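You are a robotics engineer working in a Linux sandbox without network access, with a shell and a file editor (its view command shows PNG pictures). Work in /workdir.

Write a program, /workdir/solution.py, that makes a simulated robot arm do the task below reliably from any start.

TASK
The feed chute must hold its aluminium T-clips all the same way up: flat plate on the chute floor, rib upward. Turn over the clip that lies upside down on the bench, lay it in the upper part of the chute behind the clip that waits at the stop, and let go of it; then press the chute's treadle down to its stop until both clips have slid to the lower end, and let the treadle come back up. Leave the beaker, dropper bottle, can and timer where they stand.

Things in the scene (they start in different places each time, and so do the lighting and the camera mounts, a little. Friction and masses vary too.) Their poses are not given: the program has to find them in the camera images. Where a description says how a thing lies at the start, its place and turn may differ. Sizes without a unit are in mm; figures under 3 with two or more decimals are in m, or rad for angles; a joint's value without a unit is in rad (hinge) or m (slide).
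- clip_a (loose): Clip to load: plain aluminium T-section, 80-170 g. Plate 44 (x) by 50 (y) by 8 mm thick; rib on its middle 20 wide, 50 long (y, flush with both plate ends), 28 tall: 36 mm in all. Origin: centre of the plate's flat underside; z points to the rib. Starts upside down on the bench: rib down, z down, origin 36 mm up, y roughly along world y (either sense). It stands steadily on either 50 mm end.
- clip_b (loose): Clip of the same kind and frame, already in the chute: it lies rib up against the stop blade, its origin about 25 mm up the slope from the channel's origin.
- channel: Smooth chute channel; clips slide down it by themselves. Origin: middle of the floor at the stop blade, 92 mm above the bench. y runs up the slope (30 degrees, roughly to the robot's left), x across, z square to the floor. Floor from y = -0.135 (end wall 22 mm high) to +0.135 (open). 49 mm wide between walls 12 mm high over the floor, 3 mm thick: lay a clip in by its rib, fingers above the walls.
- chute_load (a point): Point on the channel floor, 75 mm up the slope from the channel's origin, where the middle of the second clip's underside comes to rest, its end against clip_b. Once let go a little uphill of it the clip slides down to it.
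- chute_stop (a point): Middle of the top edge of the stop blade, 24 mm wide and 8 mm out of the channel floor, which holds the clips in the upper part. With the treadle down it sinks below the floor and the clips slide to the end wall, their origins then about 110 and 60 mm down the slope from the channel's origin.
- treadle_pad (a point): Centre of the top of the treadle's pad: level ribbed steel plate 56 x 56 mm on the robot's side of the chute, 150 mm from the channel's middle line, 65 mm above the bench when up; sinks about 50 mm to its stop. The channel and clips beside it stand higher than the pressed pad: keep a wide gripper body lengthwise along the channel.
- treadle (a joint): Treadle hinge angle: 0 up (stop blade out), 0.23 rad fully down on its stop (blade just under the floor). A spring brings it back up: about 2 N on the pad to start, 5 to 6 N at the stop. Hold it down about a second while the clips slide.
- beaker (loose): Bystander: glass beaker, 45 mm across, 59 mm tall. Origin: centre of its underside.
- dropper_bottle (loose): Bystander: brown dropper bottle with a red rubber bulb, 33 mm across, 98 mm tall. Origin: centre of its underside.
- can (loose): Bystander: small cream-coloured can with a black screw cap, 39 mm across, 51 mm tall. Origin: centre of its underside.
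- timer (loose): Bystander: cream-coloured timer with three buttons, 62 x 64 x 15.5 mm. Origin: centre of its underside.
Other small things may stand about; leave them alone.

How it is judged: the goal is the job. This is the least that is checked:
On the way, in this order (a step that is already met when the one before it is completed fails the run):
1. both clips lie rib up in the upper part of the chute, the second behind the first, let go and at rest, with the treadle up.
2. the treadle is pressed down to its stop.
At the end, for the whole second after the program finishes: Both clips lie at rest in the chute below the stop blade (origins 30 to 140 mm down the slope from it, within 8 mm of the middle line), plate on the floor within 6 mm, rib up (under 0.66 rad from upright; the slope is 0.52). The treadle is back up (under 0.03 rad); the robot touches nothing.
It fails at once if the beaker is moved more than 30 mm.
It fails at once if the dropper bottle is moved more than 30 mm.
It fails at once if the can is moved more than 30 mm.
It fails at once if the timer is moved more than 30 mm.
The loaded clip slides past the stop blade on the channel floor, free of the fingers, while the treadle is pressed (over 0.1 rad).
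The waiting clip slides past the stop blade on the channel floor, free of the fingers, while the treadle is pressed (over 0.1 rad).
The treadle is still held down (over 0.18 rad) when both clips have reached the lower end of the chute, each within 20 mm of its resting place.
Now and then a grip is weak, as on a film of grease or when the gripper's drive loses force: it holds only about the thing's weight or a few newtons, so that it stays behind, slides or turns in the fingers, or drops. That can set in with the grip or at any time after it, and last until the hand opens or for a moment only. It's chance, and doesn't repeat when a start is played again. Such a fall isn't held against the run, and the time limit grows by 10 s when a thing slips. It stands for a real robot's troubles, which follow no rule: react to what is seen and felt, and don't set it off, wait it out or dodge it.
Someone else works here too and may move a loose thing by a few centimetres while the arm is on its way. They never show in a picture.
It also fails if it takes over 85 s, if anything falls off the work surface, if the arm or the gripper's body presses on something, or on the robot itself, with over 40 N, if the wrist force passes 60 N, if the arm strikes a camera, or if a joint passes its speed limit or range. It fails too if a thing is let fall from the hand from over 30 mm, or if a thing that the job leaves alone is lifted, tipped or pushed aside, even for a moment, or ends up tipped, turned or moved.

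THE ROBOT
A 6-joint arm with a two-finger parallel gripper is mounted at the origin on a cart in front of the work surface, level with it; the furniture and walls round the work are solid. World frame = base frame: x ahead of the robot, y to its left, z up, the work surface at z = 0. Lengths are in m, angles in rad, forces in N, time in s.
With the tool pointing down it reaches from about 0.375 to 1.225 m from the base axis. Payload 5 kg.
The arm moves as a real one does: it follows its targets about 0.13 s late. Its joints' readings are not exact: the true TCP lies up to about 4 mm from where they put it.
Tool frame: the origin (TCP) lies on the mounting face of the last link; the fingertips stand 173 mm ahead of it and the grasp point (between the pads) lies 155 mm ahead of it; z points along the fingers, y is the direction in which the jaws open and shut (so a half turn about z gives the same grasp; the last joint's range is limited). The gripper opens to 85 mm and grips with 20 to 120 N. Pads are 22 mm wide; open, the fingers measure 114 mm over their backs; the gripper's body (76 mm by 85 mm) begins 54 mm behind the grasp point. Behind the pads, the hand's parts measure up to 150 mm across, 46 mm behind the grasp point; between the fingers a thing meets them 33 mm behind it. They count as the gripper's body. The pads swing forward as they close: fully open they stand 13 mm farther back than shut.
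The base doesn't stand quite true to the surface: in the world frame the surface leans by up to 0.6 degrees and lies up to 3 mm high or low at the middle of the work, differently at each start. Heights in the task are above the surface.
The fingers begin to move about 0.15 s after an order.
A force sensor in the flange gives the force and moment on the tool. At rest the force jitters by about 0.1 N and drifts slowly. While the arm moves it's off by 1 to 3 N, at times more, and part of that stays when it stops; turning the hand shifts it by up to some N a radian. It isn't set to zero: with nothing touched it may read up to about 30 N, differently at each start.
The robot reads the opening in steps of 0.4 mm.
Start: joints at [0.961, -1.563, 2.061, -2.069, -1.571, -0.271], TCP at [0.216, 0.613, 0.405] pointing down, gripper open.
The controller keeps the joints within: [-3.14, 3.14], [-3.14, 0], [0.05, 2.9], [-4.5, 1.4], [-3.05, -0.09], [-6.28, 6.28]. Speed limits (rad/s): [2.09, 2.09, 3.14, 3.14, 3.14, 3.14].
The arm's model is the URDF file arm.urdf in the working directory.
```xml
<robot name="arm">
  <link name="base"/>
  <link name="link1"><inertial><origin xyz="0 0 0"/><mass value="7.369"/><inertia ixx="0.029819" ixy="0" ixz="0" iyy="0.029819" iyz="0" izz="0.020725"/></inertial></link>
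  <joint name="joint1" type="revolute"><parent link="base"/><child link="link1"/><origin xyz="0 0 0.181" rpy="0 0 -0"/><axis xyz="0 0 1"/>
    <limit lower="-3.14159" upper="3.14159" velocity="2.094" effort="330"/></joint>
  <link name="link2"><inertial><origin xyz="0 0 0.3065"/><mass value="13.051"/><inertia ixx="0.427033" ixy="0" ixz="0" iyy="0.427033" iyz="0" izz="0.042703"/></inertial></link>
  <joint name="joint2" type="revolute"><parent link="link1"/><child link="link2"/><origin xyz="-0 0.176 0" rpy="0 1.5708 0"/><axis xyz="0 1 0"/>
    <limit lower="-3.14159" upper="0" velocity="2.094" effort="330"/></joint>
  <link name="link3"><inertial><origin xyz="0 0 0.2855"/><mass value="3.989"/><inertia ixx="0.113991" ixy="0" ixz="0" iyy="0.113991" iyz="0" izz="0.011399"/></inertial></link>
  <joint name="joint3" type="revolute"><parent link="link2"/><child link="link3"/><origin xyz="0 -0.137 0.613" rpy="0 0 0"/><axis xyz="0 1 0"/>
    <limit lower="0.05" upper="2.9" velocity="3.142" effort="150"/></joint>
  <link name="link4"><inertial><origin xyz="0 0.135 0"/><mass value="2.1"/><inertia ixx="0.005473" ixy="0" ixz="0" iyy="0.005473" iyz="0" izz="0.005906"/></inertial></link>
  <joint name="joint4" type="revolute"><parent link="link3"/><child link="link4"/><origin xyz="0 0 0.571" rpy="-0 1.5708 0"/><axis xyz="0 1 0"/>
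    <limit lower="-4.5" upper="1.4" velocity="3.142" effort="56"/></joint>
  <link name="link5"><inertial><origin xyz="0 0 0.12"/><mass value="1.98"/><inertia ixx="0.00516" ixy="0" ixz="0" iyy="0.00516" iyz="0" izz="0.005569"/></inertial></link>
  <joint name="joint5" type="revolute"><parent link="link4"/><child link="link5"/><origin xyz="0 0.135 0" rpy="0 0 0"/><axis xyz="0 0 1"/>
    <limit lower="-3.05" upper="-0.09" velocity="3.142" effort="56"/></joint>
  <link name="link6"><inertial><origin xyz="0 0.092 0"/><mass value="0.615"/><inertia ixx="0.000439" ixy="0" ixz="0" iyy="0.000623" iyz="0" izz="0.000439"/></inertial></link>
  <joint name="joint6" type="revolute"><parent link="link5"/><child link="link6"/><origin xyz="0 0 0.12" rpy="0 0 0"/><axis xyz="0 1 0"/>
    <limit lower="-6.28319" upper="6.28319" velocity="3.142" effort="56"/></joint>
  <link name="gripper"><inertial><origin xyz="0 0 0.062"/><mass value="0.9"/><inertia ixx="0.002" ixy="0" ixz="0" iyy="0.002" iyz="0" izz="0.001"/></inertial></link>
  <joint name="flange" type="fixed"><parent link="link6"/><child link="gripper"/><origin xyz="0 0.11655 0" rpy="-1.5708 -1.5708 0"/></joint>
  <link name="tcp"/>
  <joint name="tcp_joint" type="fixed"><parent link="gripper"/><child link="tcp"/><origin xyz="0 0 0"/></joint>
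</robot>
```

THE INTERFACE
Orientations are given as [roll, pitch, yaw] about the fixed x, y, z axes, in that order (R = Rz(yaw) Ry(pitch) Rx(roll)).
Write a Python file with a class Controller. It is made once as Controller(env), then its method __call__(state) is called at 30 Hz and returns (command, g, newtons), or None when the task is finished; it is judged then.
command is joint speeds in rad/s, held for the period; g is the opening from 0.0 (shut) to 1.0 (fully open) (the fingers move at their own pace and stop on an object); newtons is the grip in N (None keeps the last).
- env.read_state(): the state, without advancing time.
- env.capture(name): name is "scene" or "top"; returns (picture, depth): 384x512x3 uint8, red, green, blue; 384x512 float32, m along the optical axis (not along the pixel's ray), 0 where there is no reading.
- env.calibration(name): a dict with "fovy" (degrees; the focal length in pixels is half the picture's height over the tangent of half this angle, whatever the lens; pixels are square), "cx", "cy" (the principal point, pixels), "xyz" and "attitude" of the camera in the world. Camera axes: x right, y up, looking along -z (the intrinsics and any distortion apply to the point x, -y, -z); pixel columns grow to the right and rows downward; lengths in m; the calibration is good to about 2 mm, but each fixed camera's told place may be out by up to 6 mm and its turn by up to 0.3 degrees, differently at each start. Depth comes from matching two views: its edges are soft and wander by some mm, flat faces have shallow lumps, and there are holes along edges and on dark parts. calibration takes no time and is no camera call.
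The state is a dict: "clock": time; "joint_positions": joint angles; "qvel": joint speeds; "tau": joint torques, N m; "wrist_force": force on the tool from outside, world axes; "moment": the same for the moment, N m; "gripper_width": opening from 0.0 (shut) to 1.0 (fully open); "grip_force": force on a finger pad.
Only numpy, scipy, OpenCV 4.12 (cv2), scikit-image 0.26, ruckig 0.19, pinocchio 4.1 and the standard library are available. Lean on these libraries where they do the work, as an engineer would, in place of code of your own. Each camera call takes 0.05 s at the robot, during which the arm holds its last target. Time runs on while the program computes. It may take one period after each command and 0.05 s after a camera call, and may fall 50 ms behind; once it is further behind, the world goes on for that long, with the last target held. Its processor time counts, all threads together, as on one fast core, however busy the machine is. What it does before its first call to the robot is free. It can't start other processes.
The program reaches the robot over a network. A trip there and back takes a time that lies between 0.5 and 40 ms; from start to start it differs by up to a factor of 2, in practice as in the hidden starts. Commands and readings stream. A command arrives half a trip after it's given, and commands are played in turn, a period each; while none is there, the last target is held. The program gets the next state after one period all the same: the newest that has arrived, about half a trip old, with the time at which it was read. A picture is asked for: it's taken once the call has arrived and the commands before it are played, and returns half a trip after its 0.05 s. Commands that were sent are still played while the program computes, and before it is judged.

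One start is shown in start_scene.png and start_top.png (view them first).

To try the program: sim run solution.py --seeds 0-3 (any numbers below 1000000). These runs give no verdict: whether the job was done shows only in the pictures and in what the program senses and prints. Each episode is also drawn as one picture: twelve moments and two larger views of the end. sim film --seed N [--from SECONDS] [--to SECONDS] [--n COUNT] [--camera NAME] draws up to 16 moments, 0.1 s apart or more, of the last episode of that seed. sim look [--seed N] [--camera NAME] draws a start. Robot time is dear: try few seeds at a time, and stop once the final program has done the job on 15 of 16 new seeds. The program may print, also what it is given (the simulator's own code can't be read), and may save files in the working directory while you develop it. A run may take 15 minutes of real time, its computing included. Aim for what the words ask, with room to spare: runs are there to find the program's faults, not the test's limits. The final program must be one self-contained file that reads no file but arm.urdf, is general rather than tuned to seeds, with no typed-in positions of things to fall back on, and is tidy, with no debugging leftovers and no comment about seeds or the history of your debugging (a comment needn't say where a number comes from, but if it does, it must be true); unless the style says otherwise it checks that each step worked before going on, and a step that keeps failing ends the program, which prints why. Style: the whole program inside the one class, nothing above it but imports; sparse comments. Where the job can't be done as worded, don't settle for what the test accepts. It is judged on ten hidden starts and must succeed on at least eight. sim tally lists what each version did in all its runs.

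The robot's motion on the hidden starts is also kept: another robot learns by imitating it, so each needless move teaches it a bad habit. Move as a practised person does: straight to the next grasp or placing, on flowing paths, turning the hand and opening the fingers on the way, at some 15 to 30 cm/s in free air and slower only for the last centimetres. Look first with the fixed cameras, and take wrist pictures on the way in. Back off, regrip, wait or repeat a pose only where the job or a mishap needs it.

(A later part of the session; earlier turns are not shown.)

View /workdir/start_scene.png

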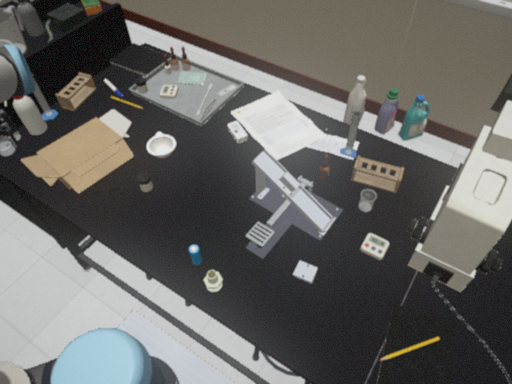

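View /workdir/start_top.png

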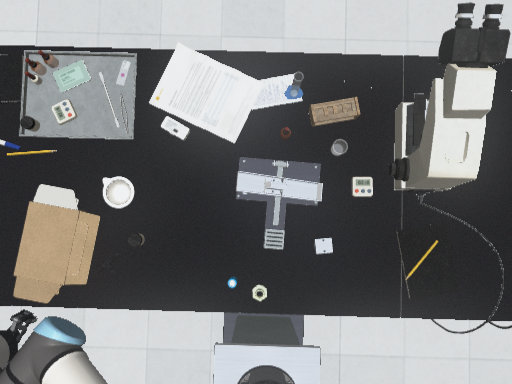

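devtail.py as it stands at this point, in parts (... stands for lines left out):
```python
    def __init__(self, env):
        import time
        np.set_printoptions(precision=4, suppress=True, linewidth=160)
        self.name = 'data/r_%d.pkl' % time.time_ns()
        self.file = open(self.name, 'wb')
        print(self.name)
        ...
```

```bash
cd /workdir; cp solution.py v1_solution.txt; cat > solution.py <<'E'
import itertools
from collections import deque
from types import SimpleNamespace

import cv2
import numpy as np
import pinocchio as pin
import ruckig
from scipy import ndimage
from scipy.interpolate import BSpline
from scipy.optimize import least_squares
from scipy.spatial import cKDTree
from scipy.spatial.transform import Rotation


class Controller:
    """Stands the clip on end, takes it by the rib, lays it in the chute and presses the treadle.

    Poses are 4x4 frames in the site frame: on the bench below the channel's origin, z up, y towards
    the chute's upper end. The hand's frame is the tool frame moved to the grasp point, and a hold
    is the hand's frame as seen from the clip.
    """

    DT = 1 / 30
    TRIES = 6
    SPEED, CREEP, TILT_RATE, SPIN_RATE = 0.28, 0.014, 1.3, 2.1
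    STROKE, GRIP = 0.085, 50.0
    GRASP_POINT, FINGERTIP = 0.155, 0.018

    UP = np.array([0., 0, 1])
    TOOL_DOWN = np.array([[0., 1, 0, 0], [1, 0, 0, 0], [0, 0, -1, 0], [0, 0, 0, 1]])
    HALF_TURN = np.diag([-1., -1, 1, 1])
    SIGNS = np.array(list(itertools.product((-1., 1.), repeat=3)))
    FACES = np.array([[[0, 1, 3, 2], [4, 5, 7, 6]], [[0, 1, 5, 4], [2, 3, 7, 6]], [[0, 2, 6, 4], [1, 3, 7, 5]]])

    CLIP_MID = np.array([[0, 0, 0.004], [0, 0, 0.022]])
    CLIP_HALF = np.array([[0.022, 0.025, 0.004], [0.010, 0.025, 0.014]])
    CLIP_CORNERS = (CLIP_MID[:, None] + SIGNS * CLIP_HALF[:, None]).reshape(-1, 3)
    CLIP_CENTRE = np.array([0, 0, 0.015])
    RESTS = {"rib down": (0, np.pi, 0), "on end": (np.pi / 2, 0, 0), "rib up": (0, 0, 0),
             "on its side": (0, np.pi / 2 + np.arctan2(12, 28), 0)}
    # What is gripped, its width, the hand's leans in degrees, and how it is put down (None: in the chute).
    GRASPS = [("rib", 0.020, (55, 63, 45, 30, 0), None), ("plate", 0.044, (135, 143, 150), "on end"),
              ("ends", 0.050, (56,), "rib up"), ("ends", 0.050, (146,), "rib down")]

    SLOPE = np.pi / 6
    LOADED, FED, RELEASE = (0.025, 0.075), (-0.110, -0.060), 0.090
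    PAD, PAD_TRAVEL = np.array([-0.150, 0, 0.065]), 0.050
    CLOSE_FIT, FAIR_FIT = 0.008, 0.025

    class Mishap(Exception):
        """A step went wrong, and a fresh look may put it right."""

    class Stuck(Exception):
        """The job can't go on."""

    def __init__(self, env):
        cv2.setNumThreads(0)
        self.env = env
        self.model = pin.buildModelFromUrdf("arm.urdf")
        self.data = self.model.createData()
        self.tcp = self.model.getFrameId("tcp")
        self.channel = self.frame([0, 0, 0.092], [self.SLOPE, 0, 0])
        self.chute_points = self.chute_model()
        self.cameras = {name: self.camera(name) for name in ("top", "scene")}
        self.site = np.eye(4)
        self.site_doubt = 0.004 ** 2 * np.eye(3)
        self.last_shift = np.zeros(3)
        self.obstacles = np.zeros((0, 3))
        self.forces = deque(maxlen=12)
        self.opening = self.STROKE
        self.state = self.q = self.hand = self.held = None
        self.job = self.work()

    def __call__(self, state):
        self.state = state
        self.forces.append(np.r_[state["wrist_force"], state["moment"]])
        speeds = next(self.job, None)
        return None if speeds is None else (speeds, self.opening / self.STROKE, self.GRIP)

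    # The job

    def work(self):
        self.q = np.array(self.state["joint_positions"])
        try:
            clip = self.survey()
            for attempt in range(self.TRIES):
                try:
                    if attempt:
                        clip = yield from self.recover()
                    if not self.seated(clip):
                        yield from self.load(clip)
                    yield from self.feed()
                    print("Done: both clips lie at the lower end and the treadle is up.")
                    return
                except self.Mishap as why:
                    print(f"{self.state['clock']:.1f} s: {why}")
            raise self.Stuck("the clip could not be loaded")
        except self.Stuck as why:
            print(f"Stopped: {why}.")

    def load(self, clip):
        plan = yield from self.reach(self.plan(clip))
        for _ in range(4):
            yield from self.grasp(plan)
            if plan.rest is None:
                yield from self.lay(plan)
                return
            plan = self.plan((yield from self.put_down(plan)))
            yield from self.opened()
            pick = plan.clip @ plan.hold
            if plan.rest is None and pick[:3, 1] @ self.hand[:3, 1] > 0.99:
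                yield from self.follow(self.arc(pick, 0.006))
            else:
                plan = yield from self.reach(plan)
        raise self.Stuck("the clip's rib stays out of reach")

    def reach(self, plan):
        """Brings the fingers round the clip, aiming afresh from a picture taken on the way in."""
        pick = plan.clip @ plan.hold
        self.opening = plan.gape
        leave = np.outer([0.02, 0.06], self.UP) if self.hand[2, 3] < 0.055 else []
        arrive = [0.08 * self.UP - 0.03 * pick[:3, 2]]
        if not self.on_bench(plan.clip):
            yield from self.follow(self.route(pick, leave, arrive + [0.02 * self.UP], avoid=plan.clip))
            return plan
        path = self.route(pick, leave, arrive, avoid=plan.clip)
        far = np.linalg.norm(path[:, :3, 3] - pick[:3, 3], axis=1) > 0.055
        cut = 1 + np.flatnonzero(far).max(initial=0)
        yield from self.follow(path[:cut])

        views = self.look("top")
        clip, misfit = self.track(plan.clip, views, self.sliding(np.eye(4)))
        if misfit > self.CLOSE_FIT:
            clip = self.search(views, self.RESTS)
        if clip is None:
            raise self.Mishap("the clip is no longer where it was")
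        self.note_newcomers(views[0], clip)
        shift, turn = (clip @ plan.hold - pick)[:3, 3], self.turn(pick, clip @ plan.hold)
        if np.linalg.norm(shift) < 0.006 and np.linalg.norm(turn) < 0.1 and self.clearance(pick, plan.gape) > 0.006:
            plan.clip, path = clip, path[cut:]
            for hand, share in zip(path, np.minimum(np.linspace(0.1, 2, len(path)), 1)):
                hand[:3, 3] += share * shift
                hand[:3, :3] = pin.exp3(share * turn) @ hand[:3, :3]
        else:
            plan = self.plan(clip)
            self.opening = plan.gape
            path = self.route(clip @ plan.hold, [], [0.04 * self.UP], avoid=clip)
        yield from self.follow(path)
        return plan

    def grasp(self, plan):
        self.opening = 0.0
        for _ in range(36):
            yield self.step(self.hand)
            if self.state["grip_force"] > self.GRIP / 2:
                break
        yield self.step(self.hand)
        if abs(self.width() - plan.width) > 0.004:
            raise self.Mishap("the fingers didn't close squarely on the clip")
        if self.state["grip_force"] < self.GRIP / 4:
            raise self.Mishap("the grip is too weak")
        self.held = plan
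        clip = self.sight_held(plan.clip, plan.hold) if self.on_bench(plan.clip) else None
        plan.sighted = None
        if clip is not None:
            plan.clip, plan.sighted = clip, self.state["joint_positions"]
            spot = (np.linalg.inv(clip) @ self.sensed() - plan.hold)[:3, 3]
            plan.hold[:3, 3] += spot - plan.hold[:3, 1] * (plan.hold[:3, 1] @ spot)

    def put_down(self, plan):
        """Sets the clip on the bench in its next rest, starts to let go and returns where it stands."""
        yield from self.lower(plan.goal, self.UP, over=0.035, early=0.008, late=0.012)
        self.held, self.opening = None, plan.width + 0.018
        yield self.step(self.hand)
        clip = self.sight_held(plan.goal, plan.hold)
        if clip is None:
            raise self.Mishap(f"the clip wasn't seen to rest {plan.rest}")
        if plan.sighted is not None:
            # The clip kept its place in the hand, which shows how the cameras' frame lies in the robot's.
            first, second = self.forward(plan.sighted), self.sensed()
            before = self.apply(np.linalg.inv(first) @ plan.clip, self.CLIP_CENTRE)
            after = self.apply(np.linalg.inv(second) @ clip, self.CLIP_CENTRE)
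            self.last_shift = self.align((first - second)[:3, [0, 2]].T, (after - before)[[0, 2]], 0.001)
        return clip

    def lay(self, plan):
        """Lowers the clip between the walls, stepping aside if its plate lands on one."""
        normal = self.channel[:3, 2]
        goal = self.chute_place(plan.hold, self.hand)
        height, push = yield from self.lower(goal, normal, over=0.075, early=0.014, late=0.008)
        for _ in range(2):
            if not 0.0075 < height < 0.017:
                break
            flange = self.hand[:3, 3] - self.GRASP_POINT * self.hand[:3, 2]
            moment = push[1] + np.cross(flange - goal[:3, 3] - height * normal, push[0])
            self.move_site([0.003 * np.sign(moment @ self.channel[:3, 1]), 0, 0])
            above = self.shifted(goal @ plan.hold, (height + 0.006) * normal)
            end = self.shifted(goal @ plan.hold, -0.008 * normal)
            yield from self.follow(self.arc(self.shifted(self.hand, 0.006 * normal)))
            yield from self.follow(self.arc(above))
            push = yield from self.follow(self.arc(end, creep=0.03), normal)
            height = (self.sensed() - goal @ plan.hold)[:3, 3] @ normal
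        if height > 0.0075:
            self.move_site(-self.last_shift * [0, 1, 1])
            self.last_shift = np.zeros(3)
            raise self.Mishap("the clip doesn't go down to the channel's floor")
        self.held, self.opening = None, plan.width + 0.007
        yield from self.opened()

    def lower(self, goal, normal, over, early, late):
        """Carries the clip over and down until it touches; returns its height then, and the push."""
        place = goal @ self.held.hold
        leave = [0.035] if self.hand[2, 3] < 0.055 else [0.02, 0.07]
        path = self.route(self.shifted(place, -late * normal), np.outer(leave, self.UP),
                          np.outer([late + over, late + early], normal), creep=late + early)
        push = yield from self.follow(path, normal)
        return (self.sensed() - place)[:3, 3] @ normal, push

    def feed(self):
        """Checks the load on the way to the treadle, presses it and lets it come back up."""
        pad = self.frame(self.PAD + self.FINGERTIP * self.UP, [0, 0, np.pi / 2]) @ self.TOOL_DOWN
        if pad[:3, 1] @ self.hand[:3, 1] < -0.2:
            pad = pad @ self.HALF_TURN
        stop = pad[2, 3] - self.PAD_TRAVEL
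        end = self.shifted(pad, -(self.PAD_TRAVEL + 0.008) * self.UP)
        path = self.route(end, np.outer([0.015, 0.05], self.channel[:3, 2]), np.outer([0.135, 0.07], self.UP),
                          creep=0.014, braking=2.2)
        clear = np.argmax(np.linalg.norm(path[:, :3, 3] - self.hand[:3, 3], axis=1) > 0.04)
        cut = 1 + np.flatnonzero(path[:, 2, 3] > pad[2, 3] + 0.018).max()
        yield from self.follow(path[:clear])
        self.opening = 0.0
        yield from self.follow(path[clear:cut])
        if not self.ribs_at(self.LOADED):
            raise self.Mishap("the clips don't both lie behind the stop")

        path = path[cut:]
        for _ in range(3):
            push = yield from self.follow(path, self.UP, within=0.022)
            if push is not None and self.sensed()[2, 3] < stop + 0.007:
                break
            end = self.shifted(end, -0.004 * self.UP)
            path = self.arc(end, creep=0.03)
        else:
            raise self.Stuck("the treadle doesn't reach its stop")
        for _ in range(4):
            yield from self.wait(0.8)
            fed = self.ribs_at(self.FED)
            if fed:
                break
        yield from self.follow(self.arc(self.shifted(pad, 0.025 * self.UP)))
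        if not fed:
            raise self.Stuck("the clips didn't slide to the lower end")
        if not self.treadle_up():
            raise self.Stuck("the treadle didn't come back up")

    def recover(self):
        """Frees the hand and finds the clip again, backing away only as far as the view needs."""
        rise = self.hand[2, 3] < 0.055 or self.opening > 0 and self.clearance(self.hand, self.opening) < 0.015
        if self.held:
            plan = self.held
            goal = self.resting_place(plan.clip, plan.hold, plan.rest or "rib up", 0.02)
            if goal is None:
                raise self.Stuck("no room to put the clip down")
            yield from self.lower(goal, self.UP, over=0.05, early=0.022, late=0.012)
            self.held = None
        if self.state["grip_force"] > 0.5 and self.width() > 0.01:
            self.opening = min(self.width() + (0.025 if self.hand[2, 3] < 0.055 else 0.008), self.STROKE)
            yield from self.opened()
            rise = True
        if rise:
            yield from self.follow(self.arc(self.shifted(self.hand, 0.04 * self.UP - 0.03 * self.hand[:3, 2])))
        else:
            yield from self.wait(0.5)
        aside = self.frame([-0.08, 0.30, 0.26], [-0.4, 0, 0]) @ self.TOOL_DOWN
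        if aside[:3, 1] @ self.hand[:3, 1] < 0:
            aside = aside @ self.HALF_TURN
        for lookout in (None, aside, None):
            if lookout is not None:
                yield from self.follow(self.route(lookout, [0.04 * self.UP], []))
            views = self.look("top", "scene")
            clip = self.search(views, self.RESTS)
            if clip is not None:
                self.note_newcomers(views[0], clip)
                return clip
        raise self.Stuck("the clip can't be found")

    # Moving

    def step(self, hand):
        q = self.inverse(hand)
        if q is None:
            raise self.Stuck("the hand can't reach its next pose")
        speeds = (q - self.q) / self.DT
        speeds /= max(1, np.max(np.abs(speeds) / self.model.velocityLimit) / 0.8)
        self.q = self.q + speeds * self.DT
        self.hand = hand
        return speeds

    def wait(self, seconds):
        for _ in range(round(seconds / self.DT)):
            yield self.step(self.hand)

    def opened(self):
        for _ in range(45):
            yield self.step(self.hand)
            if self.width() > self.opening - 0.004:
                return
        raise self.Stuck("the fingers don't open")

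    def follow(self, path, surface=None, within=0.05):
        """Plays the path. Near its end, stops on a surface with the given normal and returns the push."""
        for hand in path:
            yield self.step(hand)
            push = (self.forces[-1] - np.median(list(self.forces)[:5], 0)).reshape(2, 3) @ self.site[:3, :3]
            near = (np.linalg.norm((hand - path[-1])[:3, 3]) < within
                    and np.linalg.norm(self.turn(hand, path[-1])) < 0.2)
            if surface is not None and near and push[0] @ surface > 4:
                yield self.step(self.sensed())
                return push
            if np.linalg.norm(push[0]) > 18 and self.forces_rose():
                yield self.step(self.sensed())
                raise self.Mishap("the hand bumped into something")
            if self.held and self.width() < self.held.width - 0.008:
                self.held = None
                raise self.Mishap("the clip slipped out of the fingers")
        return None

    def forces_rose(self):
        """Whether the newest reading is the odd one out, so that easing off isn't taken for a bump."""
        forces = np.array(self.forces)[:, :3]
        return np.linalg.norm(forces[-1] - forces[:-1], axis=1).min() > 3

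    def sensed(self):
        return self.forward(self.state["joint_positions"])

    def width(self):
        return self.state["gripper_width"] * self.STROKE

    # Planning

    def plan(self, clip):
        """The next pick and place: into the chute if the rib is in reach, else on to a handier face."""
        for grasps, margin in itertools.product((self.GRASPS[:2], self.GRASPS[2:]), (0.025, 0.015, 0.008)):
            for part, width, leans, rest in grasps:
                gape = width + 0.028 if self.on_bench(clip) else width + 0.018
                holds = list(self.holds(clip, part, leans))
                holds.sort(key=lambda hold: self.needs_spin(clip, hold, rest))
                for hold in holds:
                    if self.clearance(clip @ hold, gape) > margin:
                        goal = self.resting_place(clip, hold, rest, max(margin, 0.02)) if rest else None
                        if rest is None or goal is not None:
                            return SimpleNamespace(clip=clip, hold=hold, width=width, gape=gape, rest=rest, goal=goal)
        raise self.Stuck("no way to take the clip without touching something else")

    def hold(self, part, lean):
        """Lean is the hand's angle, about the jaws' axis, away from the rib's side of the clip."""
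        s, c = np.sin(lean), np.cos(lean)
        if part == "ends":
            return self.frame([0.012 * s, 0, 0.016 + 0.014 * c], [lean, 0, np.pi / 2]) @ self.TOOL_DOWN
        if part == "plate":
            return self.frame([0, 0.007 * np.sign(s), 0.004], [-lean, 0, 0]) @ self.TOOL_DOWN
        # The fingertips' lowest corners stay 18 mm above the plate's underside, clear of the walls.
        return self.frame([0, 0.010 * s, 0.018 + self.FINGERTIP * c + 0.011 * abs(s)], [-lean, 0, 0]) @ self.TOOL_DOWN

    def holds(self, clip, part, leans):
        """The holds that can be taken from above, each with the lesser turn of the wrist."""
        for lean, side in itertools.product(np.radians(leans), (1, -1)):
            hold = self.hold(part, side * lean)
            pick = clip @ hold
            if pick[2, 2] < (-0.45 if part == "ends" else -0.65) and abs(pick[2, 1]) < 0.55:
                yield hold if pick[:3, 1] @ self.hand[:3, 1] > 0 else hold @ self.HALF_TURN

    def needs_spin(self, clip, hold, rest):
        pick = clip @ hold
        goal = self.rested(rest, hold, clip[:2, 3], 0) if rest else self.chute_place(hold, pick)
        return np.linalg.norm(self.turn(pick, goal @ hold)) > 2.2

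    def rested(self, rest, hold, xy, yaw):
        """The clip's rest with the held end, if there is one, on top."""
        goal = self.resting(rest, xy, yaw)
        return goal @ self.HALF_TURN if (goal @ hold)[2, 2] > 0 else goal

    def resting_place(self, clip, hold, rest, margin):
        """The handiest bare spot where the clip can be put down and taken again."""
        pick, top = clip @ hold, self.cameras["top"]
        grid = 0.025 * np.mgrid[-10:11, -10:11].reshape(2, -1).T
        spots = np.c_[clip[:2, 3] + grid, np.zeros(len(grid))]
        world = self.apply(self.site, spots)
        u, v = np.clip(self.project(top, spots), 0, [511, 383]).astype(int).T
        free = top.bare[v, u] & (world[:, 0] > 0.4) & (np.linalg.norm(world, axis=1) < 0.9)
        free &= cKDTree(self.obstacles[:, :2]).query(spots[:, :2], distance_upper_bound=0.2)[0] > 0.05 + margin
        cost = np.linalg.norm(grid, axis=1) + 0.7 * np.linalg.norm(spots, axis=1)
        if rest == "on end":
            # A half spin shows nothing of the cameras' error along the fingers unless the jaws turn too.
            heading = np.arctan(pick[1, 1] / pick[0, 1])
            spun = self.needs_spin(clip, hold, rest) and abs(heading) < 0.45
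            yaws = sorted([heading - 0.45, heading + 0.45], key=abs) if spun else [0]
        else:
            yaws = sorted(np.arange(8) * np.pi / 4, key=lambda yaw: np.linalg.norm(
                self.turn(pick, self.rested(rest, hold, clip[:2, 3], yaw) @ hold)))[:4]
        for spot, yaw in itertools.product(spots[free][np.argsort(cost[free])][:60], yaws):
            goal = self.rested(rest, hold, spot[:2], yaw)
            hands = [goal @ hold]
            if rest == "on end":
                hands.append(goal @ self.hold("rib", np.sign(goal[2, 1]) * np.radians(55)))
            if all(self.clearance(hand, 0.065) > margin for hand in hands):
                return goal
        return None

    def chute_place(self, hold, start):
        goals = [self.channel @ self.frame([0, self.RELEASE, 0]) @ turn for turn in (np.eye(4), self.HALF_TURN)]
        return min((goal for goal in goals if (goal @ hold)[2, 2] < -0.6),
                   key=lambda goal: np.linalg.norm(self.turn(start, goal @ hold)))

    def clearance(self, hand, width, load=None, avoid=None):
        """Least distance from the robot and its load to the things on the bench."""
        q = self.inverse(hand)
        if q is None:
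            return -np.inf
        arm = self.arm_parts(q)[2:]
        if self.lowest(arm) < 0.025:
            return -np.inf
        parts = self.hand_parts(hand, width) + arm
        if load is not None:
            parts += self.clip_parts(hand @ np.linalg.inv(load))
        # The chute is known exactly, so it needs 6 mm less room than what is only seen.
        groups = [(self.obstacles, 0), (self.chute_points, 0.006)]
        if avoid is not None:
            groups.append((self.apply(avoid, self.box_points(self.CLIP_MID, self.CLIP_HALF)), 0))
        points = np.vstack([group for group, _ in groups])
        bonus = np.concatenate([np.full(len(group), extra) for group, extra in groups])
        near = np.sum((points - hand[:3, 3] + 0.15 * hand[:3, 2]) ** 2, 1) < 0.35 ** 2
        points, bonus = points[near], bonus[near]
        gap = 0.04
        for part in parts:
            high = points[:, 2] > self.lowest([part]) - 0.04
            gap = (self.distances(part, points[high]) + bonus[high]).min(initial=gap)
        return gap

    def route(self, end, leave, arrive, avoid=None, **pace):
        """The lowest flowing path to end that keeps clear; leave and arrive are offsets to pass by."""
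        turn = self.turn(self.hand, end)
        angle = np.linalg.norm(turn)
        if angle > 2.6 and turn @ self.hand[:3, 2] * self.q[5] > 0:
            turn *= 1 - 2 * np.pi / angle
        head = [np.r_[self.hand[:3, 3] + offset, 0, 0, 0] for offset in (0, *leave)]
        tail = [np.r_[end[:3, 3] + offset, turn] for offset in (*arrive, 0)]
        first, last = head[-1], tail[0]

        def room(points):
            load = self.held.hold if self.held else None
            for hand in self.hands(points):
                yield self.clearance(hand, max(self.opening, self.width()), load, avoid)

        wanted = max(0.004, min(0.035, *room([first, last])) - 0.005)
        count = 3 + int((np.linalg.norm((last - first)[:3]) + 0.15 * angle) / 0.04)
        shares = np.linspace(len(leave), len(head) + 1, count) / (len(head) + len(tail))
        for rise in (0, 0.02, 0.04, 0.07, 0.1, 0.15, 0.2):
            between = [first + share * (last - first) + [0, 0, rise, 0, 0, 0] for share in (0.3, 0.7)]
            spline = self.spline(head + between + tail)
            if all(gap >= wanted for gap in room(spline(shares[1:]))):
                return self.timed(spline, **pace)
        raise self.Stuck("no clear path")

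    def arc(self, end, bulge=0.0, **pace):
        """A short path that needs no search."""
        start, stop = np.r_[self.hand[:3, 3], 0, 0, 0], np.r_[end[:3, 3], self.turn(self.hand, end)]
        return self.timed(self.spline([start, (start + stop) / 2 + [0, 0, 2 * bulge, 0, 0, 0], stop]), **pace)

    @staticmethod
    def spline(points):
        return BSpline(np.r_[0, 0, np.linspace(0, 1, len(points) - 1), 1, 1], np.array(points), 2)

    def hands(self, points):
        """Hand frames from rows of position and turn away from the present attitude."""
        points = np.array(points)
        hands = np.tile(np.eye(4), (len(points), 1, 1))
        hands[:, :3, :3] = Rotation.from_rotvec(points[:, 3:]).as_matrix() @ self.hand[:3, :3]
        hands[:, :3, 3] = points[:, :3]
        return hands

    def timed(self, spline, creep=0.0, braking=4.0):
        """Hand frames a period apart, slowing towards the end and creeping over the last stretch."""
        u = np.linspace(0, 1, 400)
        steps = np.diff(spline(u), axis=0)
        travel = np.linalg.norm(steps[:, :3], axis=1)
        spin = np.abs(steps[:, 3:] @ self.hand[:3, 2])
        tilt = np.linalg.norm(np.cross(steps[:, 3:], self.hand[:3, 2]), axis=1)
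        left = np.cumsum((travel + 0.1 * (tilt + spin))[::-1])[::-1]
        speed = self.CREEP + braking * np.maximum(left - creep, 0) if creep else 0.06 + 2.2 * left
        heading = steps[:, :3] / (travel[:, None] + 1e-9)
        bend = ndimage.gaussian_filter1d(np.linalg.norm(np.gradient(heading, axis=0), axis=1) * travel, 8)
        takes = np.sqrt((travel / np.minimum(speed, self.SPEED)) ** 2 + (tilt / self.TILT_RATE) ** 2
                        + (spin / self.SPIN_RATE) ** 2 + bend / 1.2)
        clock = np.r_[0, np.cumsum(takes + 1e-6)]
        limits = ruckig.InputParameter(1)
        limits.target_position = [clock[-1]]
        limits.max_velocity, limits.max_acceleration, limits.max_jerk = [1], [4], [25]
        profile = ruckig.Trajectory(1)
        ruckig.Ruckig(1).calculate(limits, profile)
        times = np.minimum(np.arange(1, profile.duration / self.DT + 1) * self.DT, profile.duration)
        return self.hands(spline(np.interp([profile.at_time(t)[0][0] for t in times], clock, u)))

    # Seeing the scene

    def camera(self, name):
        told = self.env.calibration(name)
        focal = 192 / np.tan(np.radians(told["fovy"]) / 2)
        v, u = np.mgrid[:384, :512]
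        rays = np.dstack([(u - told["cx"]) / focal, (v - told["cy"]) / focal, np.ones(u.shape)])
        pose = self.frame(told["xyz"], told["attitude"]) @ np.diag([1., -1, -1, 1])
        return SimpleNamespace(name=name, pose=pose, focal=focal, rays=rays.astype(np.float32),
                               centre=np.array([told["cx"], told["cy"]]))

    def look(self, *names):
        views = []
        for name in names:
            picture, depth = self.env.capture(name)
            self.state = self.env.read_state()
            grey = cv2.cvtColor(picture, cv2.COLOR_RGB2GRAY).astype(np.float32)
            view = SimpleNamespace(cam=self.cameras[name], grey=grey, depth=depth, state=self.state)
            view.seen, view.ranged = ~self.hidden(view, 0.001), ~self.hidden(view, 0.008) & (depth > 0)
            views.append(view)
        return views

    @staticmethod
    def project(cam, points):
        local = (points - cam.pose[:3, 3]) @ cam.pose[:3, :3]
        return cam.centre + cam.focal * local[..., :2] / local[..., 2:]

    @staticmethod
    def cloud(view):
        return cv2.transform(view.cam.rays * view.depth[..., None], view.cam.pose[:3])

    def silhouette(self, cam, parts, margin):
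        mask = np.zeros((384, 512), np.uint8)
        for T, mid, half, radius in parts:
            corners = self.apply(T, mid + self.SIGNS * half)
            nearest = ((corners - cam.pose[:3, 3]) @ cam.pose[:3, 2]).min()
            if nearest > 0.1:
                hull = cv2.convexHull(np.round(16 * self.project(cam, corners)).astype(np.int32))
                cv2.fillConvexPoly(mask, hull, 1, shift=4)
                cv2.polylines(mask, [hull], True, 1, max(1, round(2 * (radius + margin) * cam.focal / nearest)), shift=4)
        return mask > 0

    def hidden(self, view, margin):
        q = view.state["joint_positions"]
        hand = self.hand_parts(self.forward(q), view.state["gripper_width"] * self.STROKE)
        return self.silhouette(view.cam, hand + self.arm_parts(q), margin)

    def survey(self):
        """Ties both cameras to the chute, finds the clip and maps everything else."""
        views = self.look("top", "scene")
        benches = [self.bench_plane(view) for view in views]
        guess = self.spot_chute(views[0], benches[0])
        sites = []
        for view, bench in zip(views, benches):
            site, guess = self.fit_chute(view, bench, guess)
            view.cam.pose = np.linalg.inv(site) @ view.cam.pose
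            sites.append(site)
        self.site[:3, :3] = Rotation.from_matrix([site[:3, :3] for site in sites]).mean([4, 1]).as_matrix()
        self.site[:3, 3] = np.mean([site[:3, 3] for site in sites], 0)
        self.hand = self.forward(self.q)
        for view in views:
            cam = view.cam
            u, v = self.project(cam, self.apply(self.channel, np.array([0, -0.06, 0]))).astype(int)
            cam.white = np.median(view.grey[v - 3:v + 4, u - 3:u + 4])
            cam.dark = np.median(view.grey[np.abs(self.cloud(view)[..., 2]) < 0.008])
            cam.empty = np.full_like(view.grey, cam.dark)
            cam.empty_depth = (-cam.pose[2, 3] / (cam.rays @ cam.pose[2, :3])).astype(np.float32)
        clip = self.search(views, ["rib down"])
        if clip is None:
            raise self.Stuck("no upside-down clip is in sight")
        for view in views:
            cam = view.cam
            other = ~self.silhouette(cam, self.clip_parts(clip), 0.012) & ~self.hidden(view, 0.02)
            cam.empty[other], cam.empty_depth[other] = view.grey[other], view.depth[other]
            marked = np.abs(cv2.blur(cam.empty, (3, 3)) - cam.dark) > 0.12 * cam.white
            cam.bare = cv2.dilate(marked.astype(np.uint8), np.ones((27, 27))) == 0
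            steady = cv2.morphologyEx(view.depth, cv2.MORPH_GRADIENT, np.ones((2, 2))) < 0.03
            self.add_obstacles(self.cloud(view)[other & steady & (view.depth > 0)])
        return clip

    def bench_plane(self, view):
        points = self.cloud(view)[::2, ::2]
        points = points[(view.depth[::2, ::2] > 0) & (np.abs(points[..., 2]) < 0.025)]
        reach = np.hypot(points[:, 0], points[:, 1])
        points = points[(reach > 0.375) & (reach < 0.9) & (np.abs(points[:, 1]) < points[:, 0])]
        for _ in range(4):
            A = np.c_[points[:, :2], np.ones(len(points))]
            c = np.linalg.lstsq(A, points[:, 2], rcond=None)[0]
            miss = points[:, 2] - A @ c
            points = points[np.abs(miss) < 2 * miss.std()]
        return self.frame([0, 0, c[2]], [c[1], -c[0], 0])

    def spot_chute(self, view, bench):
        """Rough x, y and yaw of the long bright ramp that rises at the channel's slope."""
        points = self.apply(np.linalg.inv(bench), self.cloud(view))
        raised = (view.depth == 0) | ((points[..., 2] > 0.025) & (points[..., 2] < 0.2))
        bright = view.grey > 1.8 * np.median(view.grey[np.abs(points[..., 2]) < 0.01])
        mask = cv2.morphologyEx((raised & bright).astype(np.uint8), cv2.MORPH_CLOSE, np.ones((3, 3)))
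        count, labels = cv2.connectedComponents(cv2.morphologyEx(mask, cv2.MORPH_OPEN, np.ones((11, 11))))
        best, found = 3.0, None
        for label in range(1, count):
            blob = points[(labels == label) & (view.depth > 0)]
            if len(blob) < 500:
                continue
            spread, axes = np.linalg.eigh(np.cov(blob.T))
            up, middle = axes[:, 2] * np.sign(axes[2, 2]), blob.mean(0)
            misfit = (abs(up[2] - np.sin(self.SLOPE)) / 0.1 + abs(np.sqrt(12 * spread[2]) - 0.27) / 0.05
                      + abs(middle[2] - 0.1) / 0.03)
            if misfit < best:
                best, found = misfit, np.array([*middle[:2], np.arctan2(-up[0], up[1])])
        if found is None:
            raise self.Stuck("the chute is not in sight")
        return found

    def fit_chute(self, view, bench, guess):
        """Matches the outer edges of the pad and of the walls' tops to the picture."""
        along = np.linspace(-0.022, 0.022, 16)[:, None]
        edges = [(self.PAD + 0.028 * out + along * out[[1, 0, 2]], out)
                 for out in np.array([[1., 0, 0], [-1, 0, 0], [0, 1, 0], [0, -1, 0]])]
        along = np.r_[np.linspace(-0.125, -0.02, 25), np.linspace(0.06, 0.125, 15)][:, None]
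        for side in (-1, 1) if view.cam.name == "top" else (-1,):
            wall = [side * 0.0275, 0, 0.012] + along * [0, 1, 0]
            edges.append((self.apply(self.channel, wall), np.array([side, 0., 0])))
        points = np.vstack([line for line, _ in edges])
        outward = np.vstack([np.tile(out, (len(line), 1)) for line, out in edges])
        tangent = np.vstack([np.tile(line[-1] - line[0], (len(line), 1)) for line, _ in edges])

        def placed(x):
            return bench @ self.frame([x[0], x[1], 0], [0, 0, x[2]])

        def pixels(x, shift=0):
            return self.project(view.cam, self.apply(placed(x), points + shift))

        for reach in (7, 3, 1.5):
            uv = pixels(guess)
            normal = (pixels(guess, 0.01 * tangent) - uv)[:, ::-1] * [1, -1]
            normal *= np.sign(np.sum(normal * (pixels(guess, 0.001 * outward) - uv), 1))[:, None]
            normal /= np.linalg.norm(normal, axis=1)[:, None]
            steps = np.arange(-reach - 0.75, reach + 0.8, 0.125)
            scan = (uv[:, None] + steps[:, None] * normal[:, None]).astype(np.float32)
            profile = cv2.remap(view.grey, scan[..., 0], scan[..., 1], cv2.INTER_CUBIC)
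            fall = profile[:, :-12] - profile[:, 12:]
            seen = uv + steps[6 + fall.argmax(1), None] * normal
            fit = least_squares(lambda x: np.sum((pixels(x) - seen) * normal, 1), guess,
                                loss="cauchy", f_scale=reach / 5, x_scale=[1, 1, 10], xtol=1e-5)
            guess = fit.x
        if np.mean(np.abs(fit.fun) < 1) < 0.7:
            raise self.Stuck(f"the chute's outline doesn't match the {view.cam.name} picture")
        return placed(guess), guess

    def add_obstacles(self, points):
        points = points[(points[:, 2] > 0.014) & (np.abs(points[:, :2]).max(1) < 0.8)].astype(float)
        channel = (self.channel, np.array([0, 0, 0.02]), np.array([0.0275, 0.138, 0.025]), 0)
        points = points[self.distances(channel, points) > 0.012]
        cells = np.round(points / 0.012).astype(int) @ [1, 1 << 10, 1 << 20]
        _, first, count = np.unique(cells, return_index=True, return_counts=True)
        self.obstacles = np.vstack([self.obstacles, points[first[count > 2]]])

    def note_newcomers(self, view, clip):
        """Adds to the map any loose thing that has been moved since the survey."""
        skip = self.hidden(view, 0.03) | self.silhouette(view.cam, self.clip_parts(clip), 0.02)
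        points = self.cloud(view)[self.bumps(view) & ~skip & (view.depth > 0)]
        self.add_obstacles(points[points[:, 2] < 0.11])

    @staticmethod
    def bumps(view):
        mask = ((view.cam.empty_depth - view.depth > 0.016) & view.ranged).astype(np.uint8)
        mask = cv2.morphologyEx(mask, cv2.MORPH_CLOSE, np.ones((3, 3)))
        return cv2.morphologyEx(mask, cv2.MORPH_OPEN, np.ones((5, 5))) > 0

    def height_seen(self, view, base, middle, half):
        """Height over the base frame at which the camera sees a small level patch."""
        patch = self.apply(base, middle + np.mgrid[-1:1:7j, -1:1:7j, 0:1].reshape(3, -1).T * [*half, 0])
        u, v = np.round(self.project(view.cam, patch)).astype(int).T
        points = self.cloud(view)[v, u][view.ranged[v, u]]
        return np.median(self.apply(np.linalg.inv(base), points)[:, 2]) if len(points) > 5 else np.nan

    def ribs_at(self, places):
        """Whether ribs stand at these places in the channel, and at neither of the other two."""
        view, = self.look("top")
        heights = {y: self.height_seen(view, self.channel, [0, y, 0.036], [0.003, 0.012])
                   for y in self.LOADED + self.FED}
        return all(0.02 < height < 0.046 if y in places else not height > 0.018 for y, height in heights.items())

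    def treadle_up(self):
        view, = self.look("top")
        lever = ([self.PAD[0] / 3, 0, 0.055], [0.012, 0.003])
        before = SimpleNamespace(cam=view.cam, depth=view.cam.empty_depth, ranged=view.cam.empty_depth > 0)
        return not self.height_seen(view, np.eye(4), *lever) < self.height_seen(before, np.eye(4), *lever) - 0.012

    # Seeing the clip

    def search(self, views, rests):
        """Tries the clip's resting poses on every clip-sized bump in the top picture."""
        points = self.cloud(views[0])
        labels, _ = ndimage.label(self.bumps(views[0]))
        guesses = []
        for label, window in enumerate(ndimage.find_objects(labels), 1):
            blob = points[window][(labels[window] == label) & views[0].ranged[window]]
            if not 50 < len(blob) < 550 or np.abs(blob[:, :2].mean(0)).max() > 0.6:
                continue
            patches = [self.patch(view, blob.mean(0), True) for view in views]
            for base in (np.eye(4), self.channel):
                local = self.apply(np.linalg.inv(base), blob)
                middle, height = local.mean(0), np.percentile(local[:, 2], 80)
                if base is self.channel and np.any(np.abs(middle[:2]) > [0.04, 0.15]):
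                    continue
                for rest in rests:
                    for yaw in np.arange(6 if rest.startswith("rib") else 12) * np.pi / 6:
                        clip = self.resting(rest, middle[:2], yaw)
                        if abs(self.apply(clip, self.CLIP_CORNERS)[:, 2].max() - height - 0.005) < 0.022:
                            guesses.append((self.misfit(base @ clip, patches), base @ clip, patches, base))
        fits = []
        for _, clip, patches, base in sorted(guesses, key=lambda guess: guess[0])[:6]:
            clip = self.refine(clip, patches, self.sliding(base), (2.5, 2.5, 1.5, 1.5, 0.7, 0.7))
            fits.append((self.misfit(clip, patches), clip, patches))
            if fits[-1][0] < self.CLOSE_FIT:
                return clip
        if len(views) > 1:
            # The clip may lean on something, but a plain rest is the likelier.
            for _, clip, patches in sorted(fits, key=lambda fit: fit[0])[:3]:
                clip = self.refine(clip, patches, np.eye(6), (2, 2, 1.5, 1.5, 1, 1, 0.7, 0.7))
                fits.append((1.4 * self.misfit(clip, patches), clip, patches))
        misfit, clip, _ = min(fits, key=lambda fit: fit[0], default=(np.inf, None, None))
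        return clip if misfit < self.FAIR_FIT else None

    def sight_held(self, clip, hold):
        """Finds the gripped clip on the bench, and learns from its lying midway between the jaws."""
        views = self.look("top")
        hand = self.sensed()
        jaws = hand[:3, 1]
        clip = clip.copy()
        clip[:3, :3] = pin.exp3(self.UP * np.arcsin(np.cross((clip @ hold)[:3, 1], jaws)[2])) @ clip[:3, :3]
        clip, misfit = self.track(clip, views, np.eye(6)[:2])
        if misfit > self.CLOSE_FIT:
            return None
        self.align([jaws], [jaws @ (hand[:3, 3] - self.apply(clip, self.CLIP_CENTRE))], 0.0006)
        return clip

    def align(self, rows, misses, noise):
        """Kalman update of the site's place, so that cameras and joint readings agree."""
        rows = np.array(rows)
        weight = np.linalg.inv(rows @ self.site_doubt @ rows.T + noise ** 2 * np.eye(len(rows)))
        if misses @ weight @ misses > 14:
            return np.zeros(3)
        gain = self.site_doubt @ rows.T @ weight
        self.site_doubt += 0.0004 ** 2 * np.eye(3) - gain @ rows @ self.site_doubt
        self.move_site(gain @ misses)
        return gain @ misses

    def move_site(self, shift):
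        self.site = self.site @ self.frame(shift)
        self.hand = self.shifted(self.hand, np.negative(shift))

    def track(self, clip, views, freedoms):
        patches = [self.patch(view, self.apply(clip, self.CLIP_CENTRE), False) for view in views]
        clip = self.refine(clip, patches, freedoms, (2, 2, 1, 0.7))
        return clip, self.misfit(clip, patches)

    def patch(self, view, point, with_depth, size=44):
        cam = view.cam
        u, v = np.clip(np.round(self.project(cam, point)).astype(int) - size // 2, 0, [512 - size, 384 - size])
        window = np.s_[v:v + size, u:u + size]
        ground = cam.empty_depth[window]
        steady = cv2.morphologyEx(ground, cv2.MORPH_GRADIENT, np.ones((3, 3))) < 0.04
        return SimpleNamespace(cam=cam, corner=np.array([u, v]), grey=view.grey[window], empty=cam.empty[window],
                               seen=view.seen[window], rays=cam.rays[window], ground=ground, with_depth=with_depth,
                               relief=ground - view.depth[window], ranged=view.ranged[window] & steady & (ground > 0))

    def render(self, clip, patch):
        """Share of each pixel covered by the clip's x, y and z faces, and how far each looks up."""
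        zoom, size = 6, len(patch.grey)
        eye = (patch.cam.pose[:3, 3] - clip[:3, 3]) @ clip[:3, :3]
        uv = self.project(patch.cam, self.apply(clip, self.CLIP_CORNERS)) - patch.corner
        uv = np.round(16 * ((uv + 0.5) * zoom - 0.5)).astype(np.int32).reshape(2, 8, 2)
        canvas = np.zeros((size * zoom, size * zoom, 3), np.uint8)
        for box in (0, 1) if eye[2] > 0.008 else (1, 0):
            for axis, colour in enumerate(((255, 0, 0), (0, 255, 0), (0, 0, 255))):
                offset = eye[axis] - self.CLIP_MID[box, axis]
                if abs(offset) > self.CLIP_HALF[box, axis]:
                    cv2.fillConvexPoly(canvas, uv[box, self.FACES[axis, int(offset > 0)]], colour, shift=4)
        cover = cv2.resize(canvas, (size, size), interpolation=cv2.INTER_AREA).astype(np.float32) / 255
        return cover, np.sign(eye) * clip[2, :3]

    def relief(self, clip, patch):
        """How much nearer the clip would make each pixel's depth reading."""
        eye = (patch.cam.pose[:3, 3] - clip[:3, 3]) @ clip[:3, :3]
        rays = np.moveaxis(patch.rays @ (patch.cam.pose[:3, :3].T @ clip[:3, :3]), 2, 0) + 1e-9
        relief = np.zeros(patch.ground.shape)
        for mid, half in zip(self.CLIP_MID, self.CLIP_HALF):
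            a, b = ((mid + side * half - eye)[:, None, None] / rays for side in (-1, 1))
            enter, leave = np.minimum(a, b).max(0), np.maximum(a, b).min(0)
            relief = np.maximum(relief, (patch.ground - enter) * np.clip(0.5 + (leave - enter) / 0.004, 0, 1))
        return cv2.GaussianBlur(relief, (0, 0), 1.7)

    def mismatch(self, clip, patches, blur):
        """Error pictures of the clip drawn over the empty scene, and the cover of each."""
        errors, covers = [], []
        for patch in patches:
            cover, upward = self.render(clip, patch)
            cover = cv2.GaussianBlur(cover, (0, 0), 0.6)
            total = cover @ np.ones(3, np.float32)
            light = (patch.grey - (1 - total) * patch.empty) * patch.seen
            A = (cover * patch.seen[..., None]).reshape(-1, 3)
            usual = patch.cam.white * (0.6 + 0.42 * np.maximum(upward, 0))
            shade = np.linalg.solve(A.T @ A + 5 * np.eye(3), A.T @ light.ravel() + 5 * usual)
            miss = light - (A @ np.clip(shade, 0.75 * usual, 1.25 * usual)).reshape(light.shape)
            errors.append(cv2.GaussianBlur(miss, (0, 0), blur) / patch.cam.white)
            covers.append(total * patch.seen)
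            if patch.with_depth:
                miss = np.clip(patch.relief - self.relief(clip, patch), -0.035, 0.035) * patch.ranged
                errors.append(cv2.GaussianBlur(miss, (0, 0), max(blur, 1)) / 0.1)
                covers.append(total * patch.seen)
        return np.array(errors), np.array(covers)

    def misfit(self, clip, patches):
        """Mean square error on and around the clip; infinite if too little of it is in sight."""
        errors, covers = self.mismatch(clip, patches, 0.7)
        near = np.array([cv2.dilate(cover, np.ones((9, 9))) for cover in covers]) > 0.2
        return np.sum(errors[near] ** 2) / covers.sum() if covers[0].sum() > 55 else np.inf

    def refine(self, clip, patches, freedoms, blurs):
        """Gauss-Newton over the given twists (rows: shift, turn about the clip's centre)."""
        steps = freedoms * np.repeat([0.001, 0.035], 3)

        def moved(twist):
            T = np.eye(4)
            T[:3, :3] = pin.exp3(twist[3:])
            centre = self.apply(clip, self.CLIP_CENTRE)
            T[:3, 3] = centre + twist[:3] - T[:3, :3] @ centre
            return T @ clip

        for blur in blurs:
            miss = self.mismatch(clip, patches, blur)[0].ravel()
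            J = np.stack([self.mismatch(moved(step), patches, blur)[0].ravel() - miss for step in steps], 1)
            weighted = J.T / np.sqrt(1 + (miss / 0.15) ** 2)
            change = -np.linalg.solve(weighted @ J + 1e-3 * np.eye(len(steps)), weighted @ miss)
            clip = moved(np.clip(change, -6, 6) @ steps)
        return clip

    # Geometry

    @staticmethod
    def frame(xyz=(0, 0, 0), rpy=(0, 0, 0)):
        T = np.eye(4)
        T[:3, :3] = pin.rpy.rpyToMatrix(*map(float, rpy))
        T[:3, 3] = xyz
        return T

    @staticmethod
    def apply(T, points):
        return points @ T[:3, :3].T + T[:3, 3]

    @staticmethod
    def shifted(T, shift):
        T = T.copy()
        T[:3, 3] += shift
        return T

    @staticmethod
    def turn(a, b):
        return pin.log3(b[:3, :3] @ a[:3, :3].T)

    @staticmethod
    def sliding(base):
        """The twists that keep a thing flat on the base frame's floor."""
        return np.kron(np.eye(2), base[:3, :3].T)[[0, 1, 5]]

    def resting(self, rest, xy, yaw):
        T = self.frame(rpy=np.add(self.RESTS[rest], [0, 0, yaw]))
        T[:2, 3] = xy - T[:2, :3] @ self.CLIP_CENTRE
        T[2, 3] = -self.lowest(self.clip_parts(T))
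        return T

    def on_bench(self, clip):
        return abs(self.lowest(self.clip_parts(clip))) < 0.002

    def seated(self, clip):
        local = np.linalg.inv(self.channel) @ clip
        return local[2, 2] > 0.98 and np.all(np.abs(local[:3, 3] - [0, self.LOADED[1], 0]) < [0.005, 0.01, 0.005])

    def forward(self, q):
        pin.framesForwardKinematics(self.model, self.data, q)
        return np.linalg.inv(self.site) @ self.data.oMf[self.tcp].homogeneous @ self.frame([0, 0, self.GRASP_POINT])

    def inverse(self, hand):
        goal = pin.SE3(self.site @ hand @ self.frame([0, 0, -self.GRASP_POINT]))
        here, there = (self.site @ self.hand)[:2, 3], (self.site @ hand)[:2, 3]
        swing = np.arctan2(there[1], there[0]) - np.arctan2(here[1], here[0])
        q = self.q + [swing, 0, 0, 0, 0, swing]
        for _ in range(40):
            pin.framesForwardKinematics(self.model, self.data, q)
            error = pin.log6(self.data.oMf[self.tcp].actInv(goal)).vector
            if np.abs(error).max() < 1e-6:
                inside = (q > self.model.lowerPositionLimit + 0.1) & (q < self.model.upperPositionLimit - 0.1)
                return q if inside.all() else None
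            J = pin.computeFrameJacobian(self.model, self.data, q, self.tcp, pin.LOCAL)
            change = np.linalg.solve(J.T @ J + 1e-6 * np.eye(6), J.T @ error)
            q = q + change / max(1, np.abs(change).max() / 0.4)
        return None

    def hand_parts(self, hand, width):
        """Rounded boxes (frame, middle, half size, radius) that cover the hand."""
        w = width / 2
        tip = self.FINGERTIP - 0.013 * (width / self.STROKE) ** 2
        parts = [((0, 0, -0.100), (0.012, 0.017, 0.020), 0.026), ((0, 0, -0.205), (0, 0, 0.070), 0.047)]
        for side in (-1, 1):
            parts += [((0, side * (w + 0.007), tip - 0.021), (0.011, 0.007, 0.021), 0),
                      ((0, side * (w + 0.013), tip - 0.048), (0.012, 0.008, 0.006), 0.008),
                      ((0, side * (0.032 + 0.25 * w), -0.062), (0.010, 0.022, 0.010), 0.010)]
        return [(hand, np.array(mid), np.array(half), radius) for mid, half, radius in parts]

    def arm_parts(self, q):
        pin.forwardKinematics(self.model, self.data, q)
        base = np.linalg.inv(self.site)
        links = [(2, (0, 0, 0.306), (0, 0, 0.306), 0.070), (3, (0, 0.06, 0), (0, 0.08, 0), 0.065),
                 (4, (0, 0.06, 0), (0, 0.075, 0), 0.055), (5, (0, 0, 0.055), (0, 0, 0.065), 0.052),
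                 (6, (0, 0.02, 0), (0, 0.035, 0), 0.052)]
        links += [(3, (0, 0, z), (0, 0, 0.07), 0.048) for z in (0.07, 0.21, 0.36, 0.50)]
        return [(base @ self.data.oMi[joint].homogeneous, np.array(mid), np.array(half), radius)
                for joint, mid, half, radius in links]

    def clip_parts(self, clip):
        return [(clip, mid, half, 0) for mid, half in zip(self.CLIP_MID, self.CLIP_HALF)]

    def chute_model(self):
        """Points on the channel's floor, its walls and the waiting clip."""
        mids = [(0, 0, 0), (-0.026, 0, 0.012), (0.026, 0, 0.012), (0, -0.1365, 0.022), (0, self.LOADED[0], 0.022)]
        halves = [(0.024, 0.135, 0), (0, 0.135, 0), (0, 0.135, 0), (0.027, 0, 0), self.CLIP_HALF[1]]
        return self.apply(self.channel, self.box_points(mids, halves))

    @staticmethod
    def box_points(mids, halves):
        grids = [np.meshgrid(*(np.linspace(m - h, m + h, 1 + int(np.ceil(h / 0.005))) for m, h in zip(mid, half)))
                 for mid, half in zip(mids, halves)]
        return np.hstack([np.reshape(grid, (3, -1)) for grid in grids]).T

    @staticmethod
    def distances(part, points):
        T, mid, half, radius = part
        outside = np.maximum(np.abs((points - T[:3, 3]) @ T[:3, :3] - mid) - half, 0)
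        return np.sqrt(np.einsum("ij,ij->i", outside, outside)) - radius

    @staticmethod
    def lowest(parts):
        return min(T[2, 3] + T[2, :3] @ mid - np.abs(T[2, :3]) @ half - radius for T, mid, half, radius in parts)
E
cat > devtail.py <<'E'

_Base = Controller
class Controller(_Base):
    def __init__(self, env):
        import time
        np.set_printoptions(precision=1, suppress=True, linewidth=160)
        self.name = 'data/r_%d.pkl' % time.time_ns()
        self.file = open(self.name, 'wb')
        print(self.name)
        super().__init__(env)
        self.put('cal', {n: self.env.calibration(n) for n in ('top', 'scene')})
    def put(self, kind, item):
        import pickle
        pickle.dump((kind, item), self.file); self.file.flush()
    def say(self, *a):
        print('  %.1f' % self.state['clock'], *a)
    def look(self, *a):
        views = super().look(*a)
        self.put('views', [dict(name=v.cam.name, grey=v.grey.astype(np.uint8), depth=v.depth, state=v.state, site=self.site.copy()) for v in views])
        return views
    def track(self, clip, views, fr):
        c, m = super().track(clip, views, fr); self.say('track %.4f' % m, (c - clip)[:3, 3] * 1e3); return c, m
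    def search(self, views, rests):
        c = super().search(views, rests)
        self.say('search', None if c is None else (c[:3, 3] * 1e3, c[:3, 2] * 10, c[:3, 1] * 10, '%.4f' % self.misfit(c, [self.patch(v, c[:3, 3], True) for v in views]))); return c
    def align(self, rows, misses, noise):
        s = super().align(rows, misses, noise); self.say('align', np.array(misses) * 1e3, '->', s * 1e3, np.sqrt(np.diag(self.site_doubt)) * 1e3); return s
    def plan(self, clip):
        p = super().plan(clip); h = clip @ p.hold
        self.say('plan', p.width, p.rest, 'dir', h[:3, 2] * 10, 'clear %.3f' % self.clearance(h, p.gape), None if p.goal is None else (p.goal - clip)[:3, 3] * 1e3); return p
    def lower(self, goal, *a, **k):
        h, push = yield from super().lower(goal, *a, **k)
        self.say('lower %.1f' % (h * 1e3), None if push is None else push[0]); return h, push
    def height_seen(self, *a):
        h = super().height_seen(*a); self.hs = getattr(self, 'hs', []) + [round(h * 1e3, 1)]; return h
    def __call__(self, state):
        import time, traceback
        t = time.process_time()
        try:
            out = super().__call__(state)
        except Exception:
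            print(traceback.format_exc()); out = None
        self.put('tick', dict(state, q_cmd=self.q.copy(), hand=self.hand, site=self.site.copy(), opening=self.opening, cpu=time.process_time() - t))
        if out is None: print(np.array(getattr(self, 'hs', [])))
        return out
E
sed -i 's/return c.look(\[v\[.name.\] for v in c.env.L\[.views.\]\[k\]\])/return c.look(*[v["name"] for v in c.env.L["views"][k]])/' lg.py
cat > off2.py <<'E'
from off import *
np.set_printoptions(precision=3,suppress=True,linewidth=200)
for i in range(6):
    d=load(i); c=solution.Controller(Env(d)); c.state=d['st']; c.q=d['st']['joint_positions']; t=time.process_time()
    clip=c.survey(); t1=time.process_time(); p=c.plan(clip); t2=time.process_time(); pick=clip@p.hold
    c.opening=p.gape; r=c.route(pick,[],[0.08*c.UP-.03*pick[:3,2]],avoid=clip); t3=time.process_time()
    V=c.look('top','scene')
    print(i,len(c.obstacles),pick[:3,3],pick[:3,2],p.goal[:3,3],len(r)/30,r[len(r)//2][:3,3],np.diff([t,t1,t2,t3]), c.clearance(pick,.072), c.misfit(clip,[c.patch(v,clip[:3,3],True) for v in V]))
E
cat > t3.py <<'E'
from lg import *
import time
L=read(-1); c,clip=replay(L)
for k in (1,3,4,6,8):
    V=views(c,k); t=time.process_time(); T=c.search(V,c.RESTS); t=time.process_time()-t
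    print(k,round(t,2),None if T is None else (T[:3,3],T[:3,2],T[:3,1],c.misfit(T,[c.patch(v,T[:3,3],True) for v in V]),c.seated(T),(np.linalg.inv(c.channel)@T)[:3,2:].T))
E
export OMP_NUM_THREADS=1; python3 off2.py; python3 t3.py
```

```text
0 4734 [-0.038 -0.253  0.032] [ 0.183  0.683 -0.707] [-0.036 -0.232  0.025] 4.133333333333334 [-0.207 -0.012  0.174] [0.83  0.021 0.086] 0.04 0.003114044734464814
1 4800 [-0.045 -0.263  0.032] [ 0.027  0.707 -0.707] [-0.045 -0.241  0.025] 4.166666666666667 [-0.212 -0.014  0.178] [0.525 0.013 0.075] 0.04 0.003051334673772742
2 4780 [-0.177 -0.275  0.032] [ 0.129  0.695 -0.707] [-0.176 -0.253  0.025] 4.233333333333333 [-0.245  0.033  0.179] [0.511 0.012 0.064] 0.04 0.0035520146397905366
3 4768 [-0.087 -0.229  0.032] [ 0.201 -0.678 -0.707] [-0.082 -0.221  0.025] 4.266666666666667 [-0.154  0.107  0.177] [0.597 0.023 0.057] 0.038069767289912425 0.003920480729793585
4 4811 [-0.02  -0.224  0.032] [ 0.239 -0.665 -0.707] [-0.042 -0.216  0.025] 4.233333333333333 [-0.216  0.06   0.175] [0.702 0.059 0.09 ] 0.026537997536277766 0.0031205001840172524
5 4623 [-0.142 -0.318  0.032] [ 0.273  0.652 -0.707] [-0.139 -0.297  0.025] 4.266666666666667 [-0.249 -0.026  0.176] [0.849 0.018 0.091] 0.04 0.003731339298236344
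1 0.11 (array([-0.0367, -0.2466,  0.036 ]), array([-0.,  0., -1.]), array([-0.2713, -0.9625,  0.    ]), np.float64(0.0030512101436482478), np.False_, array([[-0.    , -0.5   , -0.866 ],
       [-0.0367, -0.2416,  0.0748]]))
3 0.16 (array([-0.037 , -0.2356,  0.025 ]), array([-0.0075, -1.    ,  0.    ]), array([0., 0., 1.]), np.float64(0.0025795100669471966), np.False_, array([[-0.0075, -0.866 ,  0.5   ],
       [-0.037 , -0.2375,  0.0598]]))
4 0.01 None
6 0.4 (array([0.0027, 0.0656, 0.1299]), array([ 0.   , -0.5  ,  0.866]), array([-0.008,  0.866,  0.5  ]), np.float64(0.0024862784208673702), np.True_, array([[0.    , 0.    , 1.    ],
       [0.0027, 0.0757, 0.    ]]))
8 1.33 (array([ 0.0011, -0.0684,  0.0525]), array([-0.   , -0.5  ,  0.866]), array([0.0139, 0.8659, 0.5   ]), np.float64(0.01760109735075161), np.False_, array([[-0.    ,  0.    ,  1.    ],
       [ 0.0011, -0.079 ,  0.    ]]))
```

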